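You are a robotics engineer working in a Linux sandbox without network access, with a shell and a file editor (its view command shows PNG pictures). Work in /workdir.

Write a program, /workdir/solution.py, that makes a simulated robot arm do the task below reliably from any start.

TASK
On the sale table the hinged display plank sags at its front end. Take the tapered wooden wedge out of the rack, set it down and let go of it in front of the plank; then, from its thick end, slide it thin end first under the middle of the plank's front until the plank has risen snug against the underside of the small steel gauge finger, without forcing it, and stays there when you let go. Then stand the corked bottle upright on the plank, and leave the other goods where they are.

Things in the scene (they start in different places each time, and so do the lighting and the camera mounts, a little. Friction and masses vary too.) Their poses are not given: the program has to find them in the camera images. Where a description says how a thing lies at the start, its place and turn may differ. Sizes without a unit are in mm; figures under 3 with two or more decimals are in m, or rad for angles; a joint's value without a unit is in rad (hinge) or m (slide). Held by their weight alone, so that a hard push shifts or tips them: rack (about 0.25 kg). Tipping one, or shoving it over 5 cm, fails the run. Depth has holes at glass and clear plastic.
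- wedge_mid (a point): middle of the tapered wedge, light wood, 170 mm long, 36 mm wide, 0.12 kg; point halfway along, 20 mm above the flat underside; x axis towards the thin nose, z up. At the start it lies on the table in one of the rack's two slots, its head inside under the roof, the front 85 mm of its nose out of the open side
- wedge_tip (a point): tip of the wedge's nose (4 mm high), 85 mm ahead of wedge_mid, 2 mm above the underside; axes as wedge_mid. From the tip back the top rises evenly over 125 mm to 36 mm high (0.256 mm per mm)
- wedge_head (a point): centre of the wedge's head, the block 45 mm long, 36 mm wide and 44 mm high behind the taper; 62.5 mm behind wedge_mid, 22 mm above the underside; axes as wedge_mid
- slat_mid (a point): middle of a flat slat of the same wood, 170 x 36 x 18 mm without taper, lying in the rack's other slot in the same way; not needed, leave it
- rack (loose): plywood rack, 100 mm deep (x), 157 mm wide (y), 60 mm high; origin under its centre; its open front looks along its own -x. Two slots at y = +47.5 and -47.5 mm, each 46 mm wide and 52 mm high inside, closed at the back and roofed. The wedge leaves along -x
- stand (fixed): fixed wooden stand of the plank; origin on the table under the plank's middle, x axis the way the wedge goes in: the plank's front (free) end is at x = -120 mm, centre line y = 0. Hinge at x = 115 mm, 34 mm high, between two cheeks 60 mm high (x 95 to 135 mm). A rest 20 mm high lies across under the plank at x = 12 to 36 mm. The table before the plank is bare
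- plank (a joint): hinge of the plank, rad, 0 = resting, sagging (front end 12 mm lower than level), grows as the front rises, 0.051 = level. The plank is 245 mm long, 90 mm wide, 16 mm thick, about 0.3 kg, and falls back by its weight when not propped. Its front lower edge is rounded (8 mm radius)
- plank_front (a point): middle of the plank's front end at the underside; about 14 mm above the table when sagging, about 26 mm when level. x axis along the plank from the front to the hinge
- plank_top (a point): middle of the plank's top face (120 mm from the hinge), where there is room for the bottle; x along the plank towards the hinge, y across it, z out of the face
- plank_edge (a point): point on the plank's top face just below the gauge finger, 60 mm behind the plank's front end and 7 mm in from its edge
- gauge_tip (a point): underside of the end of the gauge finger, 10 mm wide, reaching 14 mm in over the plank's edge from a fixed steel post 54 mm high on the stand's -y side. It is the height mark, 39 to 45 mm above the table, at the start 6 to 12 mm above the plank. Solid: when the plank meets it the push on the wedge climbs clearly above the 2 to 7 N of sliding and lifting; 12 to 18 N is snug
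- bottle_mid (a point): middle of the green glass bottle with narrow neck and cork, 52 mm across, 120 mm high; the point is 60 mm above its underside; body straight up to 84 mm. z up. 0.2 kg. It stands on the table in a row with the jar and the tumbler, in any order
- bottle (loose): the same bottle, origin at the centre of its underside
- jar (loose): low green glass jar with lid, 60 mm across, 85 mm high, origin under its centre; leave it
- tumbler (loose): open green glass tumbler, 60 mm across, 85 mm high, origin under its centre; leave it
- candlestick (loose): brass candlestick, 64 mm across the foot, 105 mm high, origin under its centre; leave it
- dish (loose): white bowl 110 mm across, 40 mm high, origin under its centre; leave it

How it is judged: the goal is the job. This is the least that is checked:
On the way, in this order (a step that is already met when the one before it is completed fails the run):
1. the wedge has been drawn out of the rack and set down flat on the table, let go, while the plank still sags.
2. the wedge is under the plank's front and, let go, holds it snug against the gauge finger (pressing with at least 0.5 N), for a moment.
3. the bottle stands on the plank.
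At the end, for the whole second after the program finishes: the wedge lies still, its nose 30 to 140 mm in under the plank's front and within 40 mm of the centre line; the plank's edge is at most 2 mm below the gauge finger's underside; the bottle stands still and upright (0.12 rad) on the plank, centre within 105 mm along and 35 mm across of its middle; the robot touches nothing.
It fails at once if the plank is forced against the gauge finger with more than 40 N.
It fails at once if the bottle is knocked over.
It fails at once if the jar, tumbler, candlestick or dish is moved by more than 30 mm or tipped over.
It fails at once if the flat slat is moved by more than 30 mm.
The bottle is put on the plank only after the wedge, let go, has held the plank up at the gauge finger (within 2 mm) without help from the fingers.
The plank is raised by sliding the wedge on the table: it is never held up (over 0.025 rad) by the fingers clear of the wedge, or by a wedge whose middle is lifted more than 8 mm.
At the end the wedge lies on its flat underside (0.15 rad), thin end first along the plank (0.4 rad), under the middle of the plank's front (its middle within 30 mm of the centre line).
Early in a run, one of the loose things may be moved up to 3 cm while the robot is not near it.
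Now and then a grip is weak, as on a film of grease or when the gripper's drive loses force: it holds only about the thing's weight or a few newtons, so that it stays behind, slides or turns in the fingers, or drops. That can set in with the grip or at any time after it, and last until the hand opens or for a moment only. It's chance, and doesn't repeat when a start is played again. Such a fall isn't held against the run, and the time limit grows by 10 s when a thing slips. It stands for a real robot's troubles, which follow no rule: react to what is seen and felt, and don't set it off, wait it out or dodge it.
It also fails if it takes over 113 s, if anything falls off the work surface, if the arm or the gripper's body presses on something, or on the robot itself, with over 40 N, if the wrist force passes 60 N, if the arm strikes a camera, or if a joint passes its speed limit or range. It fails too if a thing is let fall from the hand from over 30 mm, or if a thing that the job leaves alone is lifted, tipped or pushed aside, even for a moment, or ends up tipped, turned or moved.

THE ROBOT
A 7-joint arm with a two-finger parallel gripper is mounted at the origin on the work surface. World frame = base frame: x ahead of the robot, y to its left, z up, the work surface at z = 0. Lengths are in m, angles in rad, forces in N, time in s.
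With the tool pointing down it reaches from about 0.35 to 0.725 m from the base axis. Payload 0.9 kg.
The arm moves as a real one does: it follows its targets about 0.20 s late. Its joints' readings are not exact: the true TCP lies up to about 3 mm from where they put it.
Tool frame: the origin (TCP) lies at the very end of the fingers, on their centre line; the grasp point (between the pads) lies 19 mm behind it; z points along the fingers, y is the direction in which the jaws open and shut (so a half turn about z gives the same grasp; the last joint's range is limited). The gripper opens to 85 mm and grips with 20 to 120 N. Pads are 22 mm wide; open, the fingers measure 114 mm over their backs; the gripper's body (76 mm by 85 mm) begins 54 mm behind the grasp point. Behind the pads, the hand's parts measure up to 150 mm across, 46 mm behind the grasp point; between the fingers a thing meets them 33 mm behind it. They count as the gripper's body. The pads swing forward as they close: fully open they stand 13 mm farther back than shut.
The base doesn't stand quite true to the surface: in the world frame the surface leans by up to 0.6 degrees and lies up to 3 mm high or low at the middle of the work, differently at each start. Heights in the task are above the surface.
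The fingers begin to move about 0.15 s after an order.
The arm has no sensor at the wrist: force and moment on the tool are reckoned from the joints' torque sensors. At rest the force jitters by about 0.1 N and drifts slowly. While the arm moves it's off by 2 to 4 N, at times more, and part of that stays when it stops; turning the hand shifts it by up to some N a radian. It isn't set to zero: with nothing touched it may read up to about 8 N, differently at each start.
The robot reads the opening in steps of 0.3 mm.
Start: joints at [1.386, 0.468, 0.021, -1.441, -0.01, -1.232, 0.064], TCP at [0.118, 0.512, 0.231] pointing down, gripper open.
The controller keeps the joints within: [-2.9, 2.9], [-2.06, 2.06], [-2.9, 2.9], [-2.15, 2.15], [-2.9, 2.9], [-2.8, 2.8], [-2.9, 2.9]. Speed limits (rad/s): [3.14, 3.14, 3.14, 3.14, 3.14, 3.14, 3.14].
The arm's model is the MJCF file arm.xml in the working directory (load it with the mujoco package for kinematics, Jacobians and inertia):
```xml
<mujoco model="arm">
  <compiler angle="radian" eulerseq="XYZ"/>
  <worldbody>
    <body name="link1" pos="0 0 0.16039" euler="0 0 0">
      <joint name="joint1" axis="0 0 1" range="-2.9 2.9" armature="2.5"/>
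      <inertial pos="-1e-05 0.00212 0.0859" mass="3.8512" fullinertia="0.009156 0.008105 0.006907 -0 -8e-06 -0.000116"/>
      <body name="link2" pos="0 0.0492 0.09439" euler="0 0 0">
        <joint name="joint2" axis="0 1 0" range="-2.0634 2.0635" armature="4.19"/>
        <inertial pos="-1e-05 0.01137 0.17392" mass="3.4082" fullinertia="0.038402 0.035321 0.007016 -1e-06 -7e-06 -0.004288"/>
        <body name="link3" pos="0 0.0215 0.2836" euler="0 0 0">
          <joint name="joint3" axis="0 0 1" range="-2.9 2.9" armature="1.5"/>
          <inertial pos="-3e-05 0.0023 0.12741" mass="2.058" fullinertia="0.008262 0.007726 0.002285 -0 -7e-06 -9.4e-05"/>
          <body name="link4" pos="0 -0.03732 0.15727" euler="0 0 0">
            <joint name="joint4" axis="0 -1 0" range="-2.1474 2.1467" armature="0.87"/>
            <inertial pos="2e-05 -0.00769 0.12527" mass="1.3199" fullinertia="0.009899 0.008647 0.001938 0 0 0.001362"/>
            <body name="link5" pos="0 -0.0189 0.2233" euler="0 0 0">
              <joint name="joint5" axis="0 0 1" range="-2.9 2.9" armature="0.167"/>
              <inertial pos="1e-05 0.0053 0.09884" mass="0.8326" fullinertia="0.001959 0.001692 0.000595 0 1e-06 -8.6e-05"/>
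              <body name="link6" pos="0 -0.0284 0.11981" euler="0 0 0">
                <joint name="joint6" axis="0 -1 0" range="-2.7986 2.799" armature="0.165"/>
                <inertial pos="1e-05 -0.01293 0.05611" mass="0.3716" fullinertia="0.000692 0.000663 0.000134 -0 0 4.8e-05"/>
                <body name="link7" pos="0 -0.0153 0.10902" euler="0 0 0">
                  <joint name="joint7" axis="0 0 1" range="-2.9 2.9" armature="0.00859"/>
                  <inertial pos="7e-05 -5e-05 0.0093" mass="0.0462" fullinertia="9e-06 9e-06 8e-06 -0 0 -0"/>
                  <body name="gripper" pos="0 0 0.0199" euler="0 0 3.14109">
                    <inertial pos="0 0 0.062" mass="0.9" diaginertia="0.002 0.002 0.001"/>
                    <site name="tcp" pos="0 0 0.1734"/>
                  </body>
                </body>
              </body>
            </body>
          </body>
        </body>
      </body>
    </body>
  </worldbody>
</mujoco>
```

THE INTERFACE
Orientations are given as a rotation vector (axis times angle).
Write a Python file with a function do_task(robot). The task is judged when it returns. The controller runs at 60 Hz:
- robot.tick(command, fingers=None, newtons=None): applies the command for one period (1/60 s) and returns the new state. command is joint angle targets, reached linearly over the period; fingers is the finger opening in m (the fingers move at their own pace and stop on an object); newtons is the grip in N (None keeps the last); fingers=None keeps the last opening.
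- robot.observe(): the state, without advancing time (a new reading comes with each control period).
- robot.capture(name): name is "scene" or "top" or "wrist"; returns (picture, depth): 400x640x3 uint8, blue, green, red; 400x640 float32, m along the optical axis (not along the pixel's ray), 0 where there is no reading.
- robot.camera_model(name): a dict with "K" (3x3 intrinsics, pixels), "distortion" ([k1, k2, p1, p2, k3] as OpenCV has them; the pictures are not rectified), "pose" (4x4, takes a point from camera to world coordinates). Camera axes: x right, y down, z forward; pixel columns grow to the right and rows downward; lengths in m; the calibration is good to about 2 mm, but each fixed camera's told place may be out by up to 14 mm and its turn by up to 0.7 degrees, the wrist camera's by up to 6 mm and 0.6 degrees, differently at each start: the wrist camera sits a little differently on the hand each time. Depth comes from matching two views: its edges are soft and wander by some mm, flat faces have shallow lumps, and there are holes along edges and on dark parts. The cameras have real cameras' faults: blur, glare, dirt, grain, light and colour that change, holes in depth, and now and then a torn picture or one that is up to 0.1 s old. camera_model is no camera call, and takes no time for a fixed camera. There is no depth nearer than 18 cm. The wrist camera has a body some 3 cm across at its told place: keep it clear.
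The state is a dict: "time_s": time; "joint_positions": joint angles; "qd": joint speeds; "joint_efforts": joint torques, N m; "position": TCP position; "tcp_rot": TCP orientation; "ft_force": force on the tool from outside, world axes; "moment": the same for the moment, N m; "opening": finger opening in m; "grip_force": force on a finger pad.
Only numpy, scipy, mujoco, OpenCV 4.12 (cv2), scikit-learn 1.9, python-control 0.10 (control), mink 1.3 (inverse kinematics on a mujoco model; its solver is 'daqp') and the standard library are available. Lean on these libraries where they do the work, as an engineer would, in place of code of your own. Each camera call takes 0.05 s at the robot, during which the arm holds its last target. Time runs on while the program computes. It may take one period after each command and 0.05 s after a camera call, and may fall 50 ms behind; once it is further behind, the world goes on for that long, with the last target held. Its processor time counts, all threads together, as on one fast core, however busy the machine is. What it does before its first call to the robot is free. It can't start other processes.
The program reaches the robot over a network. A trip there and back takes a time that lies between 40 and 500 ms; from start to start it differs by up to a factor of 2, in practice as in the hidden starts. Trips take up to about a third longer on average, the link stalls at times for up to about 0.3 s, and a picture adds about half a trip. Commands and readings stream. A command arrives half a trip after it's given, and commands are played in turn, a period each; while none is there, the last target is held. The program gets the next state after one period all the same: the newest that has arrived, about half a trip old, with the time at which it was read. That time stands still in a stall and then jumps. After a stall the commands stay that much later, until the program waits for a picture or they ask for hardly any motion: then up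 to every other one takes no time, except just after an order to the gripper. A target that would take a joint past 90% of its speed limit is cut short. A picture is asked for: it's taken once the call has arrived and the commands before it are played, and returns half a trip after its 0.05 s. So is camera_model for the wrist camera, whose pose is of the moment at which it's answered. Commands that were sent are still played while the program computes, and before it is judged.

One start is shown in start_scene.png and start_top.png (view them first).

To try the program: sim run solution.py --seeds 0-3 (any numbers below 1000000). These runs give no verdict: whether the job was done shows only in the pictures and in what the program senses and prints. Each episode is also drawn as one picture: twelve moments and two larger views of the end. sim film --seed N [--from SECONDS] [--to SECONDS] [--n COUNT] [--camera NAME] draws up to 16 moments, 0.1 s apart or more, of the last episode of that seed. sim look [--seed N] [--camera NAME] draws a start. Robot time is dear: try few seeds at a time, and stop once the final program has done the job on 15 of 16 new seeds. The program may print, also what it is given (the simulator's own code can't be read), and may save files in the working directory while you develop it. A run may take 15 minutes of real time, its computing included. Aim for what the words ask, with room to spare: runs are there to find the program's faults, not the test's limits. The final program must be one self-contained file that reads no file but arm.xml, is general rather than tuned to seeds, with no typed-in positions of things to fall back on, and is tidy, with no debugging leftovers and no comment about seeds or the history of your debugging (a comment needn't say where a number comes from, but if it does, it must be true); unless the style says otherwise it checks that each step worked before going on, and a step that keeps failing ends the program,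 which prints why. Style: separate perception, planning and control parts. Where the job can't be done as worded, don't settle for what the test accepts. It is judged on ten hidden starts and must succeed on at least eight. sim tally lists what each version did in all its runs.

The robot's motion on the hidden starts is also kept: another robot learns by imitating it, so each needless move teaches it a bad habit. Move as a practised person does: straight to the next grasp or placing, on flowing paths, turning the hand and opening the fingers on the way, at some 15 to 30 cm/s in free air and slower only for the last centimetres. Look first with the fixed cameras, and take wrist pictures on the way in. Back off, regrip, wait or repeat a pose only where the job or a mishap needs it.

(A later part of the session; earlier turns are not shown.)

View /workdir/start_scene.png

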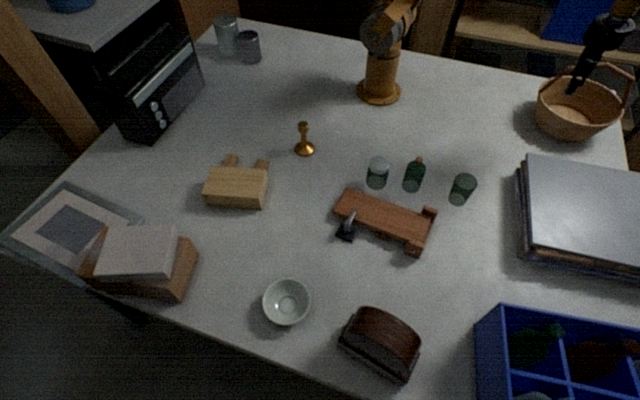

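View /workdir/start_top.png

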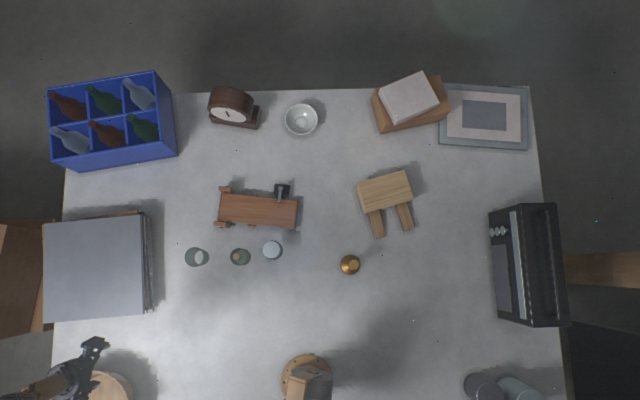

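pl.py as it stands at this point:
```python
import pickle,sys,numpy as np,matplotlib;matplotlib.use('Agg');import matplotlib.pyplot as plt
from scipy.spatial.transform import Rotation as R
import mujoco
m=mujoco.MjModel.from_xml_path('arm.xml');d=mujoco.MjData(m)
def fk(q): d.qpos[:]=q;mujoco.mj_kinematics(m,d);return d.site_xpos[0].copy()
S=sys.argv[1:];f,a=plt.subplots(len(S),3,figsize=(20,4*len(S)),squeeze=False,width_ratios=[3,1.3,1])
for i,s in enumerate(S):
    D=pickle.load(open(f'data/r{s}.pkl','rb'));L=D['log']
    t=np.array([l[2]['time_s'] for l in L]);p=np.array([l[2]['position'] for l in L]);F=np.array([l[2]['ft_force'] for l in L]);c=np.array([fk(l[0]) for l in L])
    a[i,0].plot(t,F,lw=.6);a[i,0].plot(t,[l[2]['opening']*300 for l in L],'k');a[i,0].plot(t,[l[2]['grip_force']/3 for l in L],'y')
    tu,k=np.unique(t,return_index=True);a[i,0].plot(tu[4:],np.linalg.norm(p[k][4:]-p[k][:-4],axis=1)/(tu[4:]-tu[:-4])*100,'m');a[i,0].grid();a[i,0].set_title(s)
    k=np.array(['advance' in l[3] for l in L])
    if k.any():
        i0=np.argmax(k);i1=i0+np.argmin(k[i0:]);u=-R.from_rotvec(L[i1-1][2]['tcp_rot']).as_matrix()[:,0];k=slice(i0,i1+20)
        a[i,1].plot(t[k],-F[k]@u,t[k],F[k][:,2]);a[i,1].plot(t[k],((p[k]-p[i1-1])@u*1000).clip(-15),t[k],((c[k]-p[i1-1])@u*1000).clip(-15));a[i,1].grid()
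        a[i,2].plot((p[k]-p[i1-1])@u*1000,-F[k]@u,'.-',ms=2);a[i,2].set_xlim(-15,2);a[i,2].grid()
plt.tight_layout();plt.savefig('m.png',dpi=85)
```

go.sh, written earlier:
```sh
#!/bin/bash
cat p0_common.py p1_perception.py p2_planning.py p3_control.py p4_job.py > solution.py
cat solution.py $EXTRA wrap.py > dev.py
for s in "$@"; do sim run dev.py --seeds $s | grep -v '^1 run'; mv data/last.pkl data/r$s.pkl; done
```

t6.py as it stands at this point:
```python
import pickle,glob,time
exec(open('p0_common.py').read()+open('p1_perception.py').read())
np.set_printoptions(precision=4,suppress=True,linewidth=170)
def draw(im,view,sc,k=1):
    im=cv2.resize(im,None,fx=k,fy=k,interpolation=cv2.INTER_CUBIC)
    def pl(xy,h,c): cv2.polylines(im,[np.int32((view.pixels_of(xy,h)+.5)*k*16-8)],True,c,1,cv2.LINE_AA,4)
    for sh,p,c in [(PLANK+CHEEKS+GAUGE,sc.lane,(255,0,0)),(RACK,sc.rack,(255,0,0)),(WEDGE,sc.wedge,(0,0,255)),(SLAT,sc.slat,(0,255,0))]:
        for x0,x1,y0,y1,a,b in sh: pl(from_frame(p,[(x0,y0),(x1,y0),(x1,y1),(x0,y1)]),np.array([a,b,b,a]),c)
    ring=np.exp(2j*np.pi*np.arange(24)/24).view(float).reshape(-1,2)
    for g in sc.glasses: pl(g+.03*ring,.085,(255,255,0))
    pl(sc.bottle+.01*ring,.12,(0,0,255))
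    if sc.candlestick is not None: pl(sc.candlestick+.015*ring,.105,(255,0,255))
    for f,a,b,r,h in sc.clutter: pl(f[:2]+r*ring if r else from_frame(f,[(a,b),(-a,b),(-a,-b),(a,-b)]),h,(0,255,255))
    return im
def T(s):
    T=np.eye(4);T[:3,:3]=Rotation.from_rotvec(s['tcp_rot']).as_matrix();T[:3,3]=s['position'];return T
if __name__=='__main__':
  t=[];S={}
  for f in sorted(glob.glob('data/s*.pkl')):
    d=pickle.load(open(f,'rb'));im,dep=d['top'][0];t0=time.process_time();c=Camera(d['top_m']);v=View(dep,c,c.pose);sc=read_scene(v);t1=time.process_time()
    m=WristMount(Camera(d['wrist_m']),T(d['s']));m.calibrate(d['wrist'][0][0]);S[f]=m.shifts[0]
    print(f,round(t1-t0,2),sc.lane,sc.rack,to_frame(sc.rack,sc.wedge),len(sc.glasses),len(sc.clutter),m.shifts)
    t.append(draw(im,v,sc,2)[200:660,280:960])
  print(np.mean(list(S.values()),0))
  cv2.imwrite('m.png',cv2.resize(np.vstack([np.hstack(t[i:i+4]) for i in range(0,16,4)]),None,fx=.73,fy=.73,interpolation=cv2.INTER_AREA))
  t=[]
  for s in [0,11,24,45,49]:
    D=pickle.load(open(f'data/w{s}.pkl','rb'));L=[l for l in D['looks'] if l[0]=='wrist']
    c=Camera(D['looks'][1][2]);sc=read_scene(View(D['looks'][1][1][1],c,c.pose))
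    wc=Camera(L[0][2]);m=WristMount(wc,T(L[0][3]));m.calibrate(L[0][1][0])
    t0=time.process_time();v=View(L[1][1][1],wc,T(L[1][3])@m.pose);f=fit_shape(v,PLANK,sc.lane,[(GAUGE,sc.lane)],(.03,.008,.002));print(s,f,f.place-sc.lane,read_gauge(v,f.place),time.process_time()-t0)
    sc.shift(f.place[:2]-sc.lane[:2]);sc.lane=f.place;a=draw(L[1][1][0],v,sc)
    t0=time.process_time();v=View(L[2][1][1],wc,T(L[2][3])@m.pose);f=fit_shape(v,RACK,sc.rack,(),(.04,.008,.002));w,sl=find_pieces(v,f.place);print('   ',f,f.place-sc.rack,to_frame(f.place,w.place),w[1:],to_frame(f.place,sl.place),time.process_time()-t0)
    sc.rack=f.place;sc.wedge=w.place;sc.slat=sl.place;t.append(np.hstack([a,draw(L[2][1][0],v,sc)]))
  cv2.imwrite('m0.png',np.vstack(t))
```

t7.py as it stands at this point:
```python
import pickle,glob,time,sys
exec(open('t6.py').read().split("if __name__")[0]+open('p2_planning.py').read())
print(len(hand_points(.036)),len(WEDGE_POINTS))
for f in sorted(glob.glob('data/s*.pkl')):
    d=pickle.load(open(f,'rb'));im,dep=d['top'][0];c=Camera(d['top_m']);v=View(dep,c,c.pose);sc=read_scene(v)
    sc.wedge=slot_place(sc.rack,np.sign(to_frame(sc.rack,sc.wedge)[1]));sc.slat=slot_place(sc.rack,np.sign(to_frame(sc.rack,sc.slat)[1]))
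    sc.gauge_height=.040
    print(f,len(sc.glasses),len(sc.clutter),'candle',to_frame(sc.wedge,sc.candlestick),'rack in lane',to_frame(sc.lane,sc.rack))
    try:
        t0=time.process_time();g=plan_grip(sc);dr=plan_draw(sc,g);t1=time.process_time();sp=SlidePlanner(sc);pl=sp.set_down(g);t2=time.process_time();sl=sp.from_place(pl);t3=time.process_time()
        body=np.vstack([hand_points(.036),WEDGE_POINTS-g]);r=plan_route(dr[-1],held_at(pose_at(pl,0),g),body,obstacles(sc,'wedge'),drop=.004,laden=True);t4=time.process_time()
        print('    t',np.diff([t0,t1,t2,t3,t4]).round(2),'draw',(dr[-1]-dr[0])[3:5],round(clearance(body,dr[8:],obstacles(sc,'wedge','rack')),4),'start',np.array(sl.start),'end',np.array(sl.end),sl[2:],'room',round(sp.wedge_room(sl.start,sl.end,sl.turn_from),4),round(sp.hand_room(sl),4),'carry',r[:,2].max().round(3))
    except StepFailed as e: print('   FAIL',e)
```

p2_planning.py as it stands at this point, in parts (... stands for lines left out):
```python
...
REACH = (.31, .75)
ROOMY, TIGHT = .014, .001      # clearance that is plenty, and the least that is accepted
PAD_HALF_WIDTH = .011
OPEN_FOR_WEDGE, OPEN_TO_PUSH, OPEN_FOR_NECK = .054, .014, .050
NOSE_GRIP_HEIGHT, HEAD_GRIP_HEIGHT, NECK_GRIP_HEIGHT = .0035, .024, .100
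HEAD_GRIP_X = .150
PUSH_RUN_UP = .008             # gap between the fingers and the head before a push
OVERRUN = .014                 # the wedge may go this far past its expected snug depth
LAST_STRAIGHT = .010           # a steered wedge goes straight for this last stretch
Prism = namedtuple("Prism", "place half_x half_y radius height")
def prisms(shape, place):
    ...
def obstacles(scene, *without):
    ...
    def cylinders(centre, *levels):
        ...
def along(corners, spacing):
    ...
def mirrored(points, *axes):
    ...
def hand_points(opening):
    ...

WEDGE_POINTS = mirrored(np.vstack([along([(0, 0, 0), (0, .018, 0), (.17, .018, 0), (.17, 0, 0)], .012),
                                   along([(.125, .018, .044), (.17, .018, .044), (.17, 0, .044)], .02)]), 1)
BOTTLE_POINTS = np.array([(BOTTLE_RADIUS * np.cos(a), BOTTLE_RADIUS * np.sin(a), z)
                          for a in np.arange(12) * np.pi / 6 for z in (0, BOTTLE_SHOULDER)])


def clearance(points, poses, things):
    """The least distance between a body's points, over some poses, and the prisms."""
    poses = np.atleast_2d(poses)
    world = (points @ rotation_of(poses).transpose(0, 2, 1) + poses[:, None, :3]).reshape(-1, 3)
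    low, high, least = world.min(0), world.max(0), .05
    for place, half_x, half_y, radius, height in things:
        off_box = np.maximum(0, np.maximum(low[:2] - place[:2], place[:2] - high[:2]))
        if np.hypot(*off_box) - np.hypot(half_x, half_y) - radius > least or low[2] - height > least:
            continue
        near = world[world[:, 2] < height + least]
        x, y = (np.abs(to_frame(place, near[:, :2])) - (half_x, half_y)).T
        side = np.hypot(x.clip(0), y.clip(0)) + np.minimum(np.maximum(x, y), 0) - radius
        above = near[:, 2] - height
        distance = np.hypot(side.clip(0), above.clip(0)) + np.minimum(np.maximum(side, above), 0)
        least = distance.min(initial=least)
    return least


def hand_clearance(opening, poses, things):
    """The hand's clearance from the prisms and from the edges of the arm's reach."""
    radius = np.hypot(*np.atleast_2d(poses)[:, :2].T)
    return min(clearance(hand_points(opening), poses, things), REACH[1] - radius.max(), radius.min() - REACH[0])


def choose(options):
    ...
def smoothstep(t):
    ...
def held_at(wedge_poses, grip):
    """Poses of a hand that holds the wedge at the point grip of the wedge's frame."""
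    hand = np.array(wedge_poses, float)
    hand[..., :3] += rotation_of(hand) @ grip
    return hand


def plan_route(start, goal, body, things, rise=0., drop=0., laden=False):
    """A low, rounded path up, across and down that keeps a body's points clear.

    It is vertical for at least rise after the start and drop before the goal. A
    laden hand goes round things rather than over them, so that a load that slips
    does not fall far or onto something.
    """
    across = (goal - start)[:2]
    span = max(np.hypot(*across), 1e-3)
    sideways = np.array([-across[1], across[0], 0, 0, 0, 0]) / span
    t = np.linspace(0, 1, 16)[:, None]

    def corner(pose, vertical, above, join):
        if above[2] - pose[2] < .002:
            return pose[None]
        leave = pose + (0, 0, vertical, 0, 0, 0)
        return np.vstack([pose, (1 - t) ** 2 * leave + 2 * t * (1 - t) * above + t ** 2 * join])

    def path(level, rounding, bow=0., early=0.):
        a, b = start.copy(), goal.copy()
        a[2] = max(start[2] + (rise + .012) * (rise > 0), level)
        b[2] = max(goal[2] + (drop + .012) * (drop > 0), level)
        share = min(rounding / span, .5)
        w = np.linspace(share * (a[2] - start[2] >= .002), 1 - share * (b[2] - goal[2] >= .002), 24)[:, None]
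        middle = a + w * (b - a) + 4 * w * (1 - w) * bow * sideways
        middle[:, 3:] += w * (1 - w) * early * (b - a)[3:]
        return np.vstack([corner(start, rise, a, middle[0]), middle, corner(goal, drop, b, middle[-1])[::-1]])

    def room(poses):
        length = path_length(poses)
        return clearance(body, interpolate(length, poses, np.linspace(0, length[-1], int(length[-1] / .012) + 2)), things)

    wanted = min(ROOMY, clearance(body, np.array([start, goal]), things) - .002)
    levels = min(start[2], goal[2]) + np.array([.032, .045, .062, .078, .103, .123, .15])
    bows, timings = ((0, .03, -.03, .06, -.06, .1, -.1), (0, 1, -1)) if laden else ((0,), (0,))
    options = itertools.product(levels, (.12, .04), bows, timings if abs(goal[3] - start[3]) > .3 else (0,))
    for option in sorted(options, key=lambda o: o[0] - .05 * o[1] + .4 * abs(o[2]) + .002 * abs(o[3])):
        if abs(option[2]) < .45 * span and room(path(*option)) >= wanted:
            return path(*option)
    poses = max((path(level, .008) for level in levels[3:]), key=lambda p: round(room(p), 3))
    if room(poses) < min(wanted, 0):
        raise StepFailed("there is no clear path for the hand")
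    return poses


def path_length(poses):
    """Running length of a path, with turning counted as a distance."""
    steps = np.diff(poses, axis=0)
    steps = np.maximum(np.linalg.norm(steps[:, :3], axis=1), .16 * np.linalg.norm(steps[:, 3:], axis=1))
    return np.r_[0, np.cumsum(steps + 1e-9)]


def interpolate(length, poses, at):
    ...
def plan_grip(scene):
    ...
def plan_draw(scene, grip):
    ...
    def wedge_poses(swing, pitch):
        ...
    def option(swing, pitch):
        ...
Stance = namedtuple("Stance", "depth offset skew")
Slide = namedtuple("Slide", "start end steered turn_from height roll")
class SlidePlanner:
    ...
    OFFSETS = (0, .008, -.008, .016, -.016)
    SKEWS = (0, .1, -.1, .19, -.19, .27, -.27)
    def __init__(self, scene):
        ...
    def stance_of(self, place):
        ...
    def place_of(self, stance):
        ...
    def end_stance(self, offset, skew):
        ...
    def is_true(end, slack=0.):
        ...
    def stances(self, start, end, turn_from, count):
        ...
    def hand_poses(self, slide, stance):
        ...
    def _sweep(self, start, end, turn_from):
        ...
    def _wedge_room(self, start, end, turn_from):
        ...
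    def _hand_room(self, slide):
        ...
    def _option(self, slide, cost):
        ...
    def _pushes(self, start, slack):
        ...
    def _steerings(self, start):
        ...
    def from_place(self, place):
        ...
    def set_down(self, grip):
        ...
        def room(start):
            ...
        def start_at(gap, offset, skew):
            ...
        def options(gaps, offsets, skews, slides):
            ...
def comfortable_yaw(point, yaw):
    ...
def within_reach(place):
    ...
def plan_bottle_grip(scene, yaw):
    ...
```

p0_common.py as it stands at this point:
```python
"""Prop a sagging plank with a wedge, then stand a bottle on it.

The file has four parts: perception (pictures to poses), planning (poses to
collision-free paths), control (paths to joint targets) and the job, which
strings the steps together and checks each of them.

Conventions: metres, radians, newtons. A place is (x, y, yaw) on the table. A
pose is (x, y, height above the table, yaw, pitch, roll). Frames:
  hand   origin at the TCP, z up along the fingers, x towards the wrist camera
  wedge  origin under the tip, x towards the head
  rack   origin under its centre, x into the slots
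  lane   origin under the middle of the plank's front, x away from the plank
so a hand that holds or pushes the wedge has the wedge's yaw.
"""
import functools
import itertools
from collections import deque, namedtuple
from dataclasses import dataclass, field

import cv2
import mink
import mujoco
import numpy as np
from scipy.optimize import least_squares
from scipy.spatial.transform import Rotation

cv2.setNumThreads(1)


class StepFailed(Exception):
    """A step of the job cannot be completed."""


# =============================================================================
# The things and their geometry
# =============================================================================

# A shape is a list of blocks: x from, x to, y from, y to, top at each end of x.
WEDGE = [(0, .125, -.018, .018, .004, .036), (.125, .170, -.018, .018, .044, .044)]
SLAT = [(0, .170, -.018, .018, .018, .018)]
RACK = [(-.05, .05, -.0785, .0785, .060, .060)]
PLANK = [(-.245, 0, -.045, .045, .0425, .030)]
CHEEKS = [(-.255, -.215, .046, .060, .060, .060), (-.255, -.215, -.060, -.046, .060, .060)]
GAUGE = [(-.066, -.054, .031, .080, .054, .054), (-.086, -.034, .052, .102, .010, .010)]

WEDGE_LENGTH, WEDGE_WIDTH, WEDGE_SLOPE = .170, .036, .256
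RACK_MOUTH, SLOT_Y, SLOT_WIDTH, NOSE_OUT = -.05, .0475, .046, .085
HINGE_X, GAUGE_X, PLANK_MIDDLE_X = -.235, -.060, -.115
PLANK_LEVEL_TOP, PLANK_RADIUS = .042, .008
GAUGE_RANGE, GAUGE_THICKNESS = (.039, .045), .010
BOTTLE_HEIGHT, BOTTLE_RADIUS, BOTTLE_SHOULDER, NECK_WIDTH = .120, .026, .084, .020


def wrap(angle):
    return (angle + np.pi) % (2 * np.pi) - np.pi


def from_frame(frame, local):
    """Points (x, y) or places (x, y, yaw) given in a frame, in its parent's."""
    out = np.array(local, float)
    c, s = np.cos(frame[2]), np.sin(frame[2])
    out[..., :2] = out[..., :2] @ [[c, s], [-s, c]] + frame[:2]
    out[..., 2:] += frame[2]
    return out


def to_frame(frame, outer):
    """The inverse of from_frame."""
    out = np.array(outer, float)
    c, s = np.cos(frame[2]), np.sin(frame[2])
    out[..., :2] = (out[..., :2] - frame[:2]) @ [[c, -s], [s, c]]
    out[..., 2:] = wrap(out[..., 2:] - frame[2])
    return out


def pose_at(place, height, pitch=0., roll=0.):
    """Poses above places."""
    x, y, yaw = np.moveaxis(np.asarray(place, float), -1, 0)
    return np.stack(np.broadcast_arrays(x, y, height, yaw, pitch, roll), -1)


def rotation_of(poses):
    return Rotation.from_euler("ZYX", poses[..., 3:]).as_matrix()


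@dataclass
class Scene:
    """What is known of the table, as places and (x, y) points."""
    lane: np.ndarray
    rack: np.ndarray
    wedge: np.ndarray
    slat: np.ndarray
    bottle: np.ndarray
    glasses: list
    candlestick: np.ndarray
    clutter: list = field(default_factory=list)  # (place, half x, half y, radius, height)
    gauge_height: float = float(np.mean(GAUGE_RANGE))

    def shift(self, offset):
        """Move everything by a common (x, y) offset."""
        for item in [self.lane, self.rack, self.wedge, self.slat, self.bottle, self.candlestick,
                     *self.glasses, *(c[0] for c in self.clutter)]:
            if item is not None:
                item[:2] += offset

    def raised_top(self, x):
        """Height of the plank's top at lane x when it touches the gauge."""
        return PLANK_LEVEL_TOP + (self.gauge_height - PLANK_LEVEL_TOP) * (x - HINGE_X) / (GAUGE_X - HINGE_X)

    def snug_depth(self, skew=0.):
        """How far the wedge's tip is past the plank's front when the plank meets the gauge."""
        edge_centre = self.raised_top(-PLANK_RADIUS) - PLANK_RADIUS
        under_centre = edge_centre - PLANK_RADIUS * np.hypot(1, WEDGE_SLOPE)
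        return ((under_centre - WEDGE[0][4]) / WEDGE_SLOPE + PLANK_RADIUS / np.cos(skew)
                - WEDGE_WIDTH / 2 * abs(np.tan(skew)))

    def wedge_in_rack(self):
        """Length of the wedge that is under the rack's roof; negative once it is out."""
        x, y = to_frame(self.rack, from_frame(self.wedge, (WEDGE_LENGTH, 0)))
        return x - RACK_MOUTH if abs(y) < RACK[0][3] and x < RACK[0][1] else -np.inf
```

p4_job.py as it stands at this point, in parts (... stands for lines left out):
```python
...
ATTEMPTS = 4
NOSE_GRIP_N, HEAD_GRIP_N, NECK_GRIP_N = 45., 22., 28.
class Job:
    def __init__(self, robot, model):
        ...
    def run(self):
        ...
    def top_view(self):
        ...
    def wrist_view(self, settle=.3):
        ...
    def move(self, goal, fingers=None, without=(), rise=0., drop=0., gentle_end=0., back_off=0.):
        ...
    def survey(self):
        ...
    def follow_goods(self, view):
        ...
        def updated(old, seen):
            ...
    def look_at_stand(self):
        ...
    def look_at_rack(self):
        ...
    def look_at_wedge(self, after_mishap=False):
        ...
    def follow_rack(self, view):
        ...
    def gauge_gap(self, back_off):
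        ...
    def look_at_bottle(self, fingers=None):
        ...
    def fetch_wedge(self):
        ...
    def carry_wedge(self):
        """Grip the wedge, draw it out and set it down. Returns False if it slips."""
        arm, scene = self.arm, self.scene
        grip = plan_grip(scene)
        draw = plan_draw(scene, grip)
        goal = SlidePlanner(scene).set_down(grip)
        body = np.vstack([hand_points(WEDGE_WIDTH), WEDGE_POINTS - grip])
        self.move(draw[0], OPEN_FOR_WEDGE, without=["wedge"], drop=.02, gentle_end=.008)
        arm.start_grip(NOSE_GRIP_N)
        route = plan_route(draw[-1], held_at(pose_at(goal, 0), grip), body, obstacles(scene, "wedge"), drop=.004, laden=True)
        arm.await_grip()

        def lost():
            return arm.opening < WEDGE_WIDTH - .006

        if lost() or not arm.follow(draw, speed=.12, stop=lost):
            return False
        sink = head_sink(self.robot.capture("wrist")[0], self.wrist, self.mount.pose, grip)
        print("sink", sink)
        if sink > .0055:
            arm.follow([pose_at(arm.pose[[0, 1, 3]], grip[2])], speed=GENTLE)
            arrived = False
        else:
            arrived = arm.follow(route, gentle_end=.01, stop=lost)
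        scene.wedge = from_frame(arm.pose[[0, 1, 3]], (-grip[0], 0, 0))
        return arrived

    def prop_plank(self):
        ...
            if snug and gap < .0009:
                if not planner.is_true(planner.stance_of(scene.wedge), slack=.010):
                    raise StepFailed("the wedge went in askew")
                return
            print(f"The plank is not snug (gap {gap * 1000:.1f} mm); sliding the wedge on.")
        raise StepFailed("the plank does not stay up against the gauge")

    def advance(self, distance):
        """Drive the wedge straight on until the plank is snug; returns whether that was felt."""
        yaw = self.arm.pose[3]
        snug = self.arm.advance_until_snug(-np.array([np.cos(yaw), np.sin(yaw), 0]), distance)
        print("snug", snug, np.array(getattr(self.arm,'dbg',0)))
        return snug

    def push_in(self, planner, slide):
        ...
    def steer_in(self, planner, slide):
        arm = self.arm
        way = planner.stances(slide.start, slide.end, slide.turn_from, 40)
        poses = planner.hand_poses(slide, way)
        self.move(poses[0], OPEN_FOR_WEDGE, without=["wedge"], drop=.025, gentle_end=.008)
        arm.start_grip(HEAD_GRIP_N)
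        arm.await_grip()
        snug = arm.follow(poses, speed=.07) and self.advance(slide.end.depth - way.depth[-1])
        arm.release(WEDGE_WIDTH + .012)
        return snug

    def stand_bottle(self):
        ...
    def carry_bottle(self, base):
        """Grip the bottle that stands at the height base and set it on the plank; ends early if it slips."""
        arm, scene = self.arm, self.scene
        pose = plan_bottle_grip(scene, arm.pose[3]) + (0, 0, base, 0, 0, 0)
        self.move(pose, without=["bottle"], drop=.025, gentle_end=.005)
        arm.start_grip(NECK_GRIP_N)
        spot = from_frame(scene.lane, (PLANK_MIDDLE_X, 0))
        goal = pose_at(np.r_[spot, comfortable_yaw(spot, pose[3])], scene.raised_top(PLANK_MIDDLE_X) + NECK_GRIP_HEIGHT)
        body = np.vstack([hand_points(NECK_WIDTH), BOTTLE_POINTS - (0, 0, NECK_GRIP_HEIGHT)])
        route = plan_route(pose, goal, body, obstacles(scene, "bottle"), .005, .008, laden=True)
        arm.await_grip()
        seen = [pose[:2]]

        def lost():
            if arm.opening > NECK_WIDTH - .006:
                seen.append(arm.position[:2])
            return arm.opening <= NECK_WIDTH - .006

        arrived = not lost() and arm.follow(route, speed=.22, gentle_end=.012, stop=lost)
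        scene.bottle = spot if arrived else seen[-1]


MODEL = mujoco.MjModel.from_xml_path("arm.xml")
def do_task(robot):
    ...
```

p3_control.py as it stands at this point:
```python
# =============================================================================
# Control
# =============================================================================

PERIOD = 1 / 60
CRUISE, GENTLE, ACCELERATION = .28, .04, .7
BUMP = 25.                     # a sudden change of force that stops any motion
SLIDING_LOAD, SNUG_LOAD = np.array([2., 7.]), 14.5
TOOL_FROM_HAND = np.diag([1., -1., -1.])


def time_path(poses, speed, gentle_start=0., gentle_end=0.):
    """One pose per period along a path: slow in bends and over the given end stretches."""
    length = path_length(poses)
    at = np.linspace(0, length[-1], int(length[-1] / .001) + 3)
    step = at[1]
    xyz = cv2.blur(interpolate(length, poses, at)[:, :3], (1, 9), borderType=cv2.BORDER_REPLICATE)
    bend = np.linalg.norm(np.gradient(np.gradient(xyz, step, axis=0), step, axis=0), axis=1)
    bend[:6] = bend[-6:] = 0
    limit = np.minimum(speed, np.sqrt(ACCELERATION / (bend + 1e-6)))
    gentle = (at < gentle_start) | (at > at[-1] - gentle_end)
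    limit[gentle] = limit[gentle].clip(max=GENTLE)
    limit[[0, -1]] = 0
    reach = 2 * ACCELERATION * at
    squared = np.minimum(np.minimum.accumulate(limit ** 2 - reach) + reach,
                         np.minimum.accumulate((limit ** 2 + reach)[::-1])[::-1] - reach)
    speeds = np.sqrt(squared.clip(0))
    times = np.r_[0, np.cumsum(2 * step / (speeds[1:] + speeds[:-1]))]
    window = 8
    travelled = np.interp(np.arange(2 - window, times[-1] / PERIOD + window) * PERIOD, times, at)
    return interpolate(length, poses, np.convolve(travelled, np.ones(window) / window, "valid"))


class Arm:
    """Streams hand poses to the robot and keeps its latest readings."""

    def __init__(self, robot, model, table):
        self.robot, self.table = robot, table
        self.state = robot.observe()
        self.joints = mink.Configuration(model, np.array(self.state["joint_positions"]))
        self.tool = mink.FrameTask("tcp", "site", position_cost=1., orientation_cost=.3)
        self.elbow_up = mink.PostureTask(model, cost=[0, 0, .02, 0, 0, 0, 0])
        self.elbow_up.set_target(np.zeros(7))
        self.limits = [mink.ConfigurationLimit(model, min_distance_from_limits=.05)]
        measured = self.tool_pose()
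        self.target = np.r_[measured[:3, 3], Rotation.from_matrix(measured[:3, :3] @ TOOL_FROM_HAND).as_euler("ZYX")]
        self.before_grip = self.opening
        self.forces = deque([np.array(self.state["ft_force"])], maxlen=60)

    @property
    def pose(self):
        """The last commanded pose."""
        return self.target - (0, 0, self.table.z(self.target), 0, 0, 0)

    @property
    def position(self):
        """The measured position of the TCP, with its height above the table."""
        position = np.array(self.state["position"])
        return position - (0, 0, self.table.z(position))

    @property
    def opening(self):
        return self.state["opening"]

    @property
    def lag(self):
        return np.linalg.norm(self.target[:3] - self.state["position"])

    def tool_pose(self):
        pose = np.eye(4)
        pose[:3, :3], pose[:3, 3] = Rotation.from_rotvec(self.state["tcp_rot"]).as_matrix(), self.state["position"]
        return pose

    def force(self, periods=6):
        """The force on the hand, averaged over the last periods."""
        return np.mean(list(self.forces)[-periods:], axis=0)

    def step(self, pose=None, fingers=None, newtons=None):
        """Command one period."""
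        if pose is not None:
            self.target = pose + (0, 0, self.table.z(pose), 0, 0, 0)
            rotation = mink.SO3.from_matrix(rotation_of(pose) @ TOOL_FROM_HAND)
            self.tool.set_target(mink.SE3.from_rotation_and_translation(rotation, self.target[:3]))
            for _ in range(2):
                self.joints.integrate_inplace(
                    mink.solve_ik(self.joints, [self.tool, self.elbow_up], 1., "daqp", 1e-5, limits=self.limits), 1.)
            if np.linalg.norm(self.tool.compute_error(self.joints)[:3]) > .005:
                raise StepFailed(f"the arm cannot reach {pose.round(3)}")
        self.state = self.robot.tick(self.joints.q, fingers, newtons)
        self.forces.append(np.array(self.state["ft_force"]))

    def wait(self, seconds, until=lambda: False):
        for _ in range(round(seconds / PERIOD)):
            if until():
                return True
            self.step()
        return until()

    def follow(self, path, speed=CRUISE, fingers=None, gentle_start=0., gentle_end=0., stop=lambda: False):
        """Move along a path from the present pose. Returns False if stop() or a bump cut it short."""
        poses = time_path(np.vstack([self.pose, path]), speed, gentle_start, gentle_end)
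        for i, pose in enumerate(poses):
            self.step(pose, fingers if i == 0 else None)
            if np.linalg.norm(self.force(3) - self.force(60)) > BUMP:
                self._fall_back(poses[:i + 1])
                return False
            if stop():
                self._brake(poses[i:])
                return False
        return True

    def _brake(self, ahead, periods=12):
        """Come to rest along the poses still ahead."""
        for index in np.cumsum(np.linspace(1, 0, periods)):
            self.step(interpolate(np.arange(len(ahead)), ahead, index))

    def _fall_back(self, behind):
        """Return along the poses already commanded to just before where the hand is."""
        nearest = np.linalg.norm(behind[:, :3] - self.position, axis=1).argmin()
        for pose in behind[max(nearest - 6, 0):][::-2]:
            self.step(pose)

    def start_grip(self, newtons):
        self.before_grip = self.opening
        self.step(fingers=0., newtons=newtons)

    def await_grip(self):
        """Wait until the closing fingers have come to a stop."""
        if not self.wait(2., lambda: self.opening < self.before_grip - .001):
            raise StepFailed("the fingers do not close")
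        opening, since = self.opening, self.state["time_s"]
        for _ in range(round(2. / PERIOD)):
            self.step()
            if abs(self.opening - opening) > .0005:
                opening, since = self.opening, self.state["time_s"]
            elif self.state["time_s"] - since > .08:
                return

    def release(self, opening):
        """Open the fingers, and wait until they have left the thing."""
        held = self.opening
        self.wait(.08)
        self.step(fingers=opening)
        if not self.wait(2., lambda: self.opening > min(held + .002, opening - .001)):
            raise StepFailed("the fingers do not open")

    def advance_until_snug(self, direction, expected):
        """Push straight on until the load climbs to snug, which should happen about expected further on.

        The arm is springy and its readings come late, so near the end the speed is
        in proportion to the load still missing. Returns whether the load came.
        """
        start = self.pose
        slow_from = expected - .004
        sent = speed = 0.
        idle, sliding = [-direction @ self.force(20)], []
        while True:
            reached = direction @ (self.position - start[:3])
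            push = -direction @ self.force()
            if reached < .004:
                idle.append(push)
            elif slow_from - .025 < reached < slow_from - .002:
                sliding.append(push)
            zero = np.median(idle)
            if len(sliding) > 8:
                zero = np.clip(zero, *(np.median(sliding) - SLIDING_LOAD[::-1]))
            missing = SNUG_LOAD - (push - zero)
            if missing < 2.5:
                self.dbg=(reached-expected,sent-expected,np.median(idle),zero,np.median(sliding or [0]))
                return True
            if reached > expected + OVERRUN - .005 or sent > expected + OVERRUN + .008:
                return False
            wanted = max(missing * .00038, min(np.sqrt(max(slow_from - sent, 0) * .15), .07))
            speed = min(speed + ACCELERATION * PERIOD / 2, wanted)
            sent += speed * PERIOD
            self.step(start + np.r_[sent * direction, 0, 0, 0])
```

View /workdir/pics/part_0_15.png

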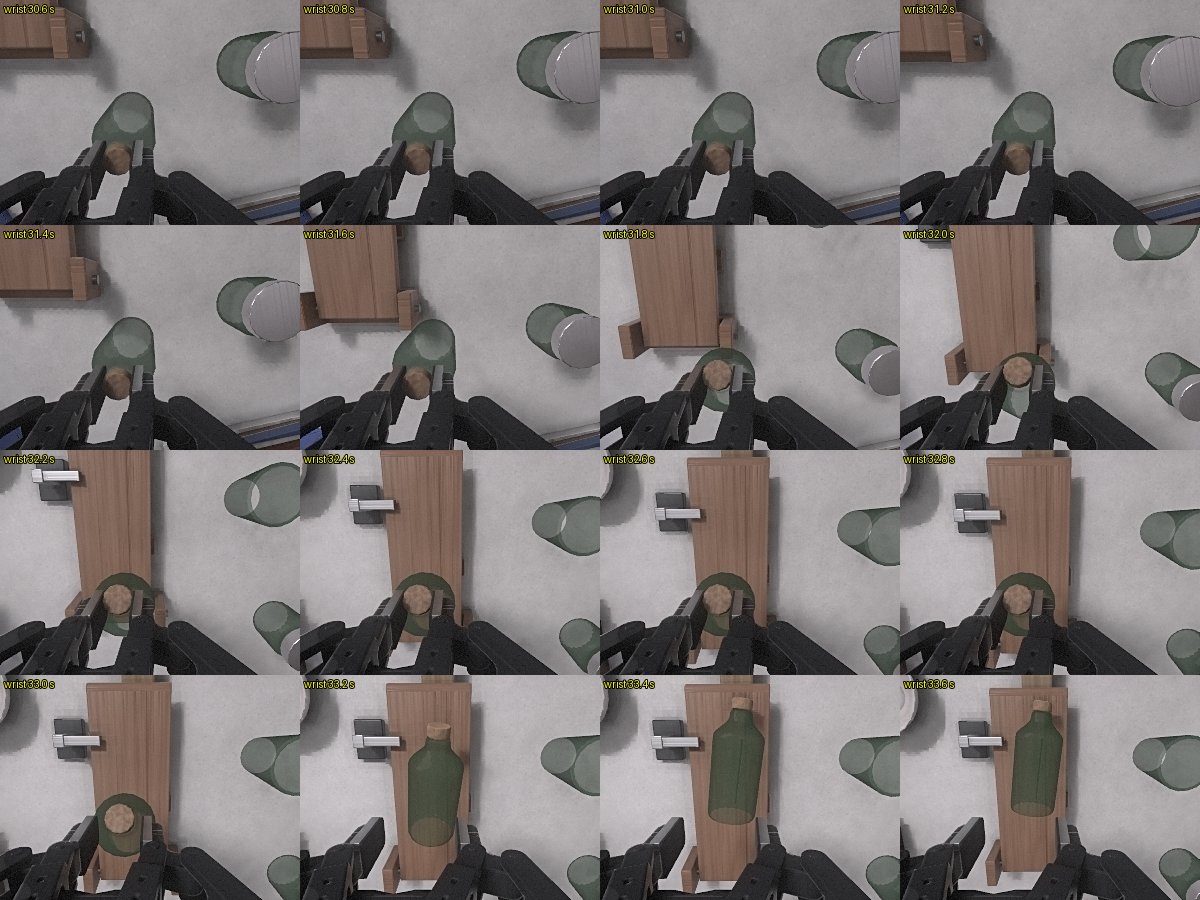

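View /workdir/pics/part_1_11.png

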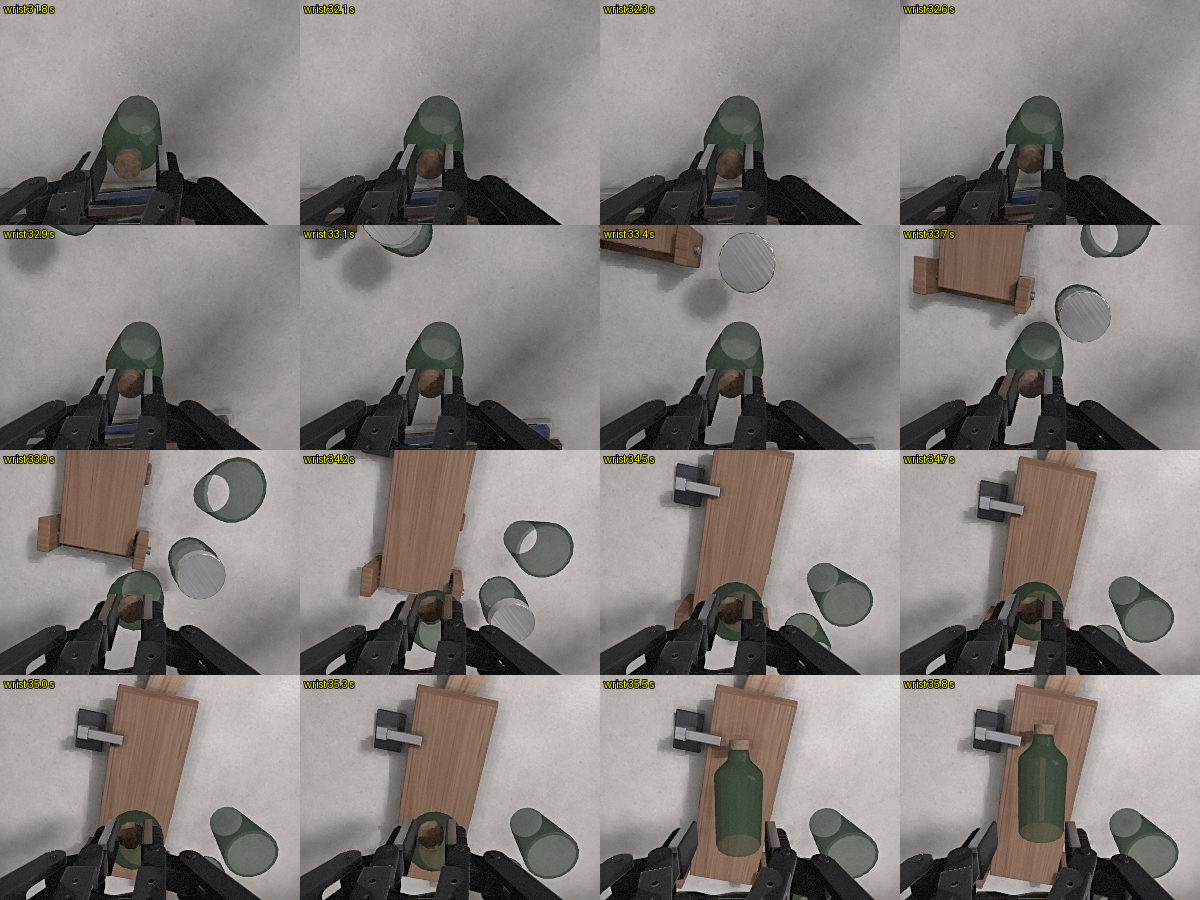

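```bash
cd /workdir; cat > ed.py <<'E'
def sub(f,a,b):
    s=open(f).read(); assert a in s,(f,a); open(f,'w').write(s.replace(a,b))
def between(f,a,b,new):
    s=open(f).read(); i=s.index(a); j=s.index(b,i) if b else len(s); open(f,'w').write(s[:i]+new+s[j:])
P0,P1,P2,P3,P4='p0_common.py','p1_perception.py','p2_planning.py','p3_control.py','p4_job.py'
E
python - <<'E'
from ed import *
between(P2,'def clearance(','def hand_clearance','''def clearances(points, poses, things, far=.03):
    """For each pose, the least distance between a body's points and the prisms, up to far."""
    poses = np.atleast_2d(poses)
    world = points @ rotation_of(poses).transpose(0, 2, 1) + poses[:, None, :3]
    low, high, least = world.min(1), world.max(1), np.full(len(poses), far)
    for place, half_x, half_y, radius, height in things:
        apart = np.maximum(low[:, :2] - place[:2], place[:2] - high[:, :2]).clip(0)
        near = (np.hypot(*apart.T) < np.hypot(half_x, half_y) + radius + far) & (low[:, 2] < height + far)
        if near.any():
            x, y = np.moveaxis(np.abs(to_frame(place, world[near, :, :2])) - (half_x, half_y), -1, 0)
            side = np.sqrt(x.clip(0) ** 2 + y.clip(0) ** 2) + np.minimum(np.maximum(x, y), 0) - radius
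            above = world[near, :, 2] - height
            distance = np.sqrt(side.clip(0) ** 2 + above.clip(0) ** 2) + np.minimum(np.maximum(side, above), 0)
            least[near] = np.minimum(least[near], distance.min(1))
    return least


def clearance(points, poses, things):
    return clearances(points, poses, things).min()


''')
between(P2,'        return np.vstack([corner(start','def path_length','''        return smoothed(np.vstack([corner(start, rise, a, middle[0]), middle, corner(goal, drop, b, middle[-1])[::-1]]))

    def spare(poses):
        """Clearance beyond what is wanted: the margin, or less close to an end that is itself tight."""
        poses = resampled(poses, .012)
        room = clearances(body, poses, things)
        wanted = [room[end] - .002 + .25 * np.linalg.norm(poses[:, :3] - poses[end, :3], axis=1) for end in (0, -1)]
        return (room - np.minimum(np.minimum(*wanted), margin)).min(), (room - min(room[0], room[-1], .003)).min()

    levels = min(start[2], goal[2]) + np.array([.032, .047, .066, .082, .108, .127, .15])
    bows, timings = ((0, .03, -.03, .06, -.06, .1, -.1), (0, 1, -1)) if laden else ((0,), (0,))
    options = itertools.product(levels, (.12, .05, .02), bows, timings if abs(goal[3] - start[3]) > .3 else (0,))
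    tried = []
    for option in sorted(options, key=lambda o: o[0] + .0006 / o[1] + .4 * abs(o[2]) + .002 * abs(o[3])):
        if abs(option[2]) < .45 * span:
            poses = path(*option)
            beyond_wanted, beyond_needed = spare(poses)
            if beyond_wanted >= 0:
                return poses
            if beyond_needed > -.001:
                tried.append((round(beyond_wanted, 3), poses))
    if not tried:
        raise StepFailed("there is no clear path for the hand")
    return max(tried, key=lambda item: item[0])[1]


def resampled(poses, spacing):
    length = path_length(poses)
    return interpolate(length, poses, np.linspace(0, length[-1], int(length[-1] / spacing) + 2))


def smoothed(poses):
    """The path with its kinks ironed out and its ends kept."""
    padded = np.pad(resampled(poses, .002), ((10, 10), (0, 0)), "reflect", reflect_type="odd")
    return gaussian_filter1d(padded, 2.5, axis=0)[10:-10]


''')
sub(P2,"rise=0., drop=0., laden=False):","rise=0., drop=0., laden=False, margin=ROOMY):")
sub(P0,"from scipy.optimize","from scipy.ndimage import gaussian_filter1d\nfrom scipy.optimize")
sub(P0,"WEDGE_WIDTH / 2 * abs(np.tan(skew)))","WEDGE_WIDTH / 2 * abs(np.tan(skew)))")
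sub(P4,".005, .008, laden=True)",".005, .008, laden=True, margin=.018)")
sub(P4,"sink > .0055","sink > .0073")
between(P3,'    def advance_until_snug',None,'''    def advance_until_snug(self, direction, expected, load_now):
        """Push straight on until the load climbs to snug, which should happen about expected further on.

        The arm is springy and its readings come late, so near the end the speed is
        in proportion to the load still missing. Returns whether the load came.
        """
        start = self.pose
        sent = speed = 0.
        at_start, sliding = [-direction @ self.force(20)], []
        while True:
            reached = direction @ (self.position - start[:3])
            push = -direction @ self.force()
            if reached < min(.004, expected - .006):
                at_start.append(push)
            elif expected - .025 < reached < expected - .005:
                sliding.append(push)
            zero = np.median(at_start) - load_now
            if len(sliding) > 8:
                zero = np.clip(zero, *(np.median(sliding) - SLIDING_LOAD[::-1]))
            load = push - zero
            if load > SNUG_LOAD[0]:
                self.dbg=(reached-expected,sent-expected,np.median(at_start),zero,np.median(sliding or [0]))
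                return True
            if reached > expected + OVERRUN - .003 or sent > expected + OVERRUN + .015:
                return False
            creep = min((SNUG_LOAD[1] - load) * .0004, .005)
            wanted = max(creep, min(np.sqrt(max(expected - .001 - sent, 0) * .15), .07))
            speed = min(speed + ACCELERATION * PERIOD / 2, wanted)
            sent += speed * PERIOD
            self.step(start + np.r_[sent * direction, 0, 0, 0])


''')
sub(P3,"np.array([2., 7.]), 14.5","np.array([2., 7.]), np.array([12., 17.])")
sub(P4,"def advance(self, distance):","def advance(self, distance, load_now=0.):")
sub(P4,"0]), distance)","0]), distance, load_now)")
sub(P4,"self.advance(slide.end.depth - way.depth[-1])","self.advance(slide.end.depth - way.depth[-1], SLIDING_LOAD.mean())")
E
OMP_NUM_THREADS=1 python t7.py | grep -v ^data | awk '{print $1,$2,$3,$4,$5,$NF}'; ./go.sh 11 15 24; python pl.py 11 15 24
```

View /workdir/m.png

```text
152 47    47
t [0.01 0.06 0. 0.9 0.13
t [0. 0.06 0. 0.85] 0.085
t [0. 0.2 0. 0.44] 0.036
t [0.02 0.17 0. 0.38] 0.13
t [0.02 0.93 0.06 0.75] 0.13
t [0. 0.1 0. 0.01] 0.036
t [0. 0.07 0.01 0.87] 0.13
t [0. 0.06 0. 0.06] 0.05
t [0.01 0.16 0.01 0.56] 0.13
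t [0. 0.1 0. 0.77] 0.13
t [0. 0.11 0. 0.81] 0.111
t [0. 0.06 0. 0.39] 0.111
t [0. 0.17 0.01 0.58] 0.035
t [0. 0.14 0. 0.46] 0.036
t [0. 0.06 0. 0.84] 0.085
t [0.01 0.29 0.02 0.8 0.111
t [0. 0.11 0. 0.82] 0.13
t [0. 0.16 0.01 0.42] 0.085
seed 11: ran (32.98 s, 0.96 s of it while the program computed)
  peaks (forces smoothed over 0.04 s; joint_speed as a share of its limit): {'wrist_N': 20.95, 'joint_speed': 0.56}
  printed:
    gauge (0.039665192, 0.03301312046159207) [ 0.0096 -0.0011]
    rack [ 0.0018  0.002  -0.0228] [-0.1313  0.0472  0.0005]
    sink 0.004011145287777561
    wedge [ 0.0022 -0.0011  0.0084]
    Slide(start=Stance(depth=-0.07935659990852395, offset=-0.0018400810292400274, skew=-0.2616153479887342), end=Stance(depth=0.07656162082134055, offset=-0.0018400810292400274, skew=-0.2616153479887342), steered=False, turn_from=0.0, height=0.028, roll=0)
    snug True [ 0.0049  0.0086 -3.6899 -3.6899 -0.2613]
    gauge (0.039735176, 0.03986659940210598) Stance(depth=0.08134058993492553, offset=-0.0018738046561182532, skew=-0.2698202331361155)
    cork [0.0029 0.0048] 0.0
    cork [-0.0007 -0.0007] 0.04039899
seed 11 drawn, picture: /workdir/pics/film_28_11.png
seed 15: ran (33.98 s, 1.74 s of it while the program computed)
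  peaks (forces smoothed over 0.04 s; joint_speed as a share of its limit): {'wrist_N': 19.37, 'joint_speed': 0.63}
  printed:
    gauge (0.043134578, 0.03288842076676504) [-0.0025 -0.0055]
    rack [-0.0013 -0.0022  0.0173] [-0.1315  0.0494 -0.0191]
    sink 0.0020082745624263824
    wedge [ 0.0016  0.0012 -0.0076]
    Slide(start=Stance(depth=-0.02938123783236069, offset=-0.018302941290669755, skew=-0.6076367574684554), end=Stance(depth=0.09867860673749704, offset=-0.008, skew=0), steered=True, turn_from=0.4, height=0.024, roll=0.0)
    snug True [ 0.0029  0.0083 10.7453  6.2453 11.1197]
    gauge (0.04298328, 0.04296854242441387) Stance(depth=0.10003405220870491, offset=-0.009081493122783005, skew=-0.014051114130126052)
    cork [0.002  0.0054] 0.0
    cork [-0.0005  0.0005] 0.042777997
seed 15 drawn, picture: /workdir/pics/film_29_15.png
seed 24: ran (31.2 s, 1.09 s of it while the program computed)
  peaks (forces smoothed over 0.04 s; joint_speed as a share of its limit): {'wrist_N': 45.13, 'joint_speed': 0.51}
  printed:
    gauge (0.043902494, 0.032923387554467796) [ 0.0104 -0.0151]
    rack [-0.0036  0.0012 -0.0094] [-0.132  -0.0471  0.008 ]
    sink 0.00429128987926136
    wedge [0.0022 0.0012 0.0027]
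    Slide(start=Stance(depth=-0.07958606286060384, offset=0.0010110904115117163, skew=0.27273975720137944), end=Stance(depth=0.09784189234555524, offset=0.0010110904115117163, skew=0.27273975720137944), steered=False, turn_from=0.0, height=0.016, roll=-0.3)
    snug True [0.0017 0.0052 1.618  1.618  3.9877]
    gauge (0.04380864, 0.043725789749409376) Stance(depth=0.10073439860637087, offset=0.002326208727999001, skew=0.26795580295057597)
    cork [ 0.     -0.0007] 0.0
    cork [-0.0007 -0.0051] 0.043304566
seed 24 drawn, picture: /workdir/pics/film_30_24.png
```

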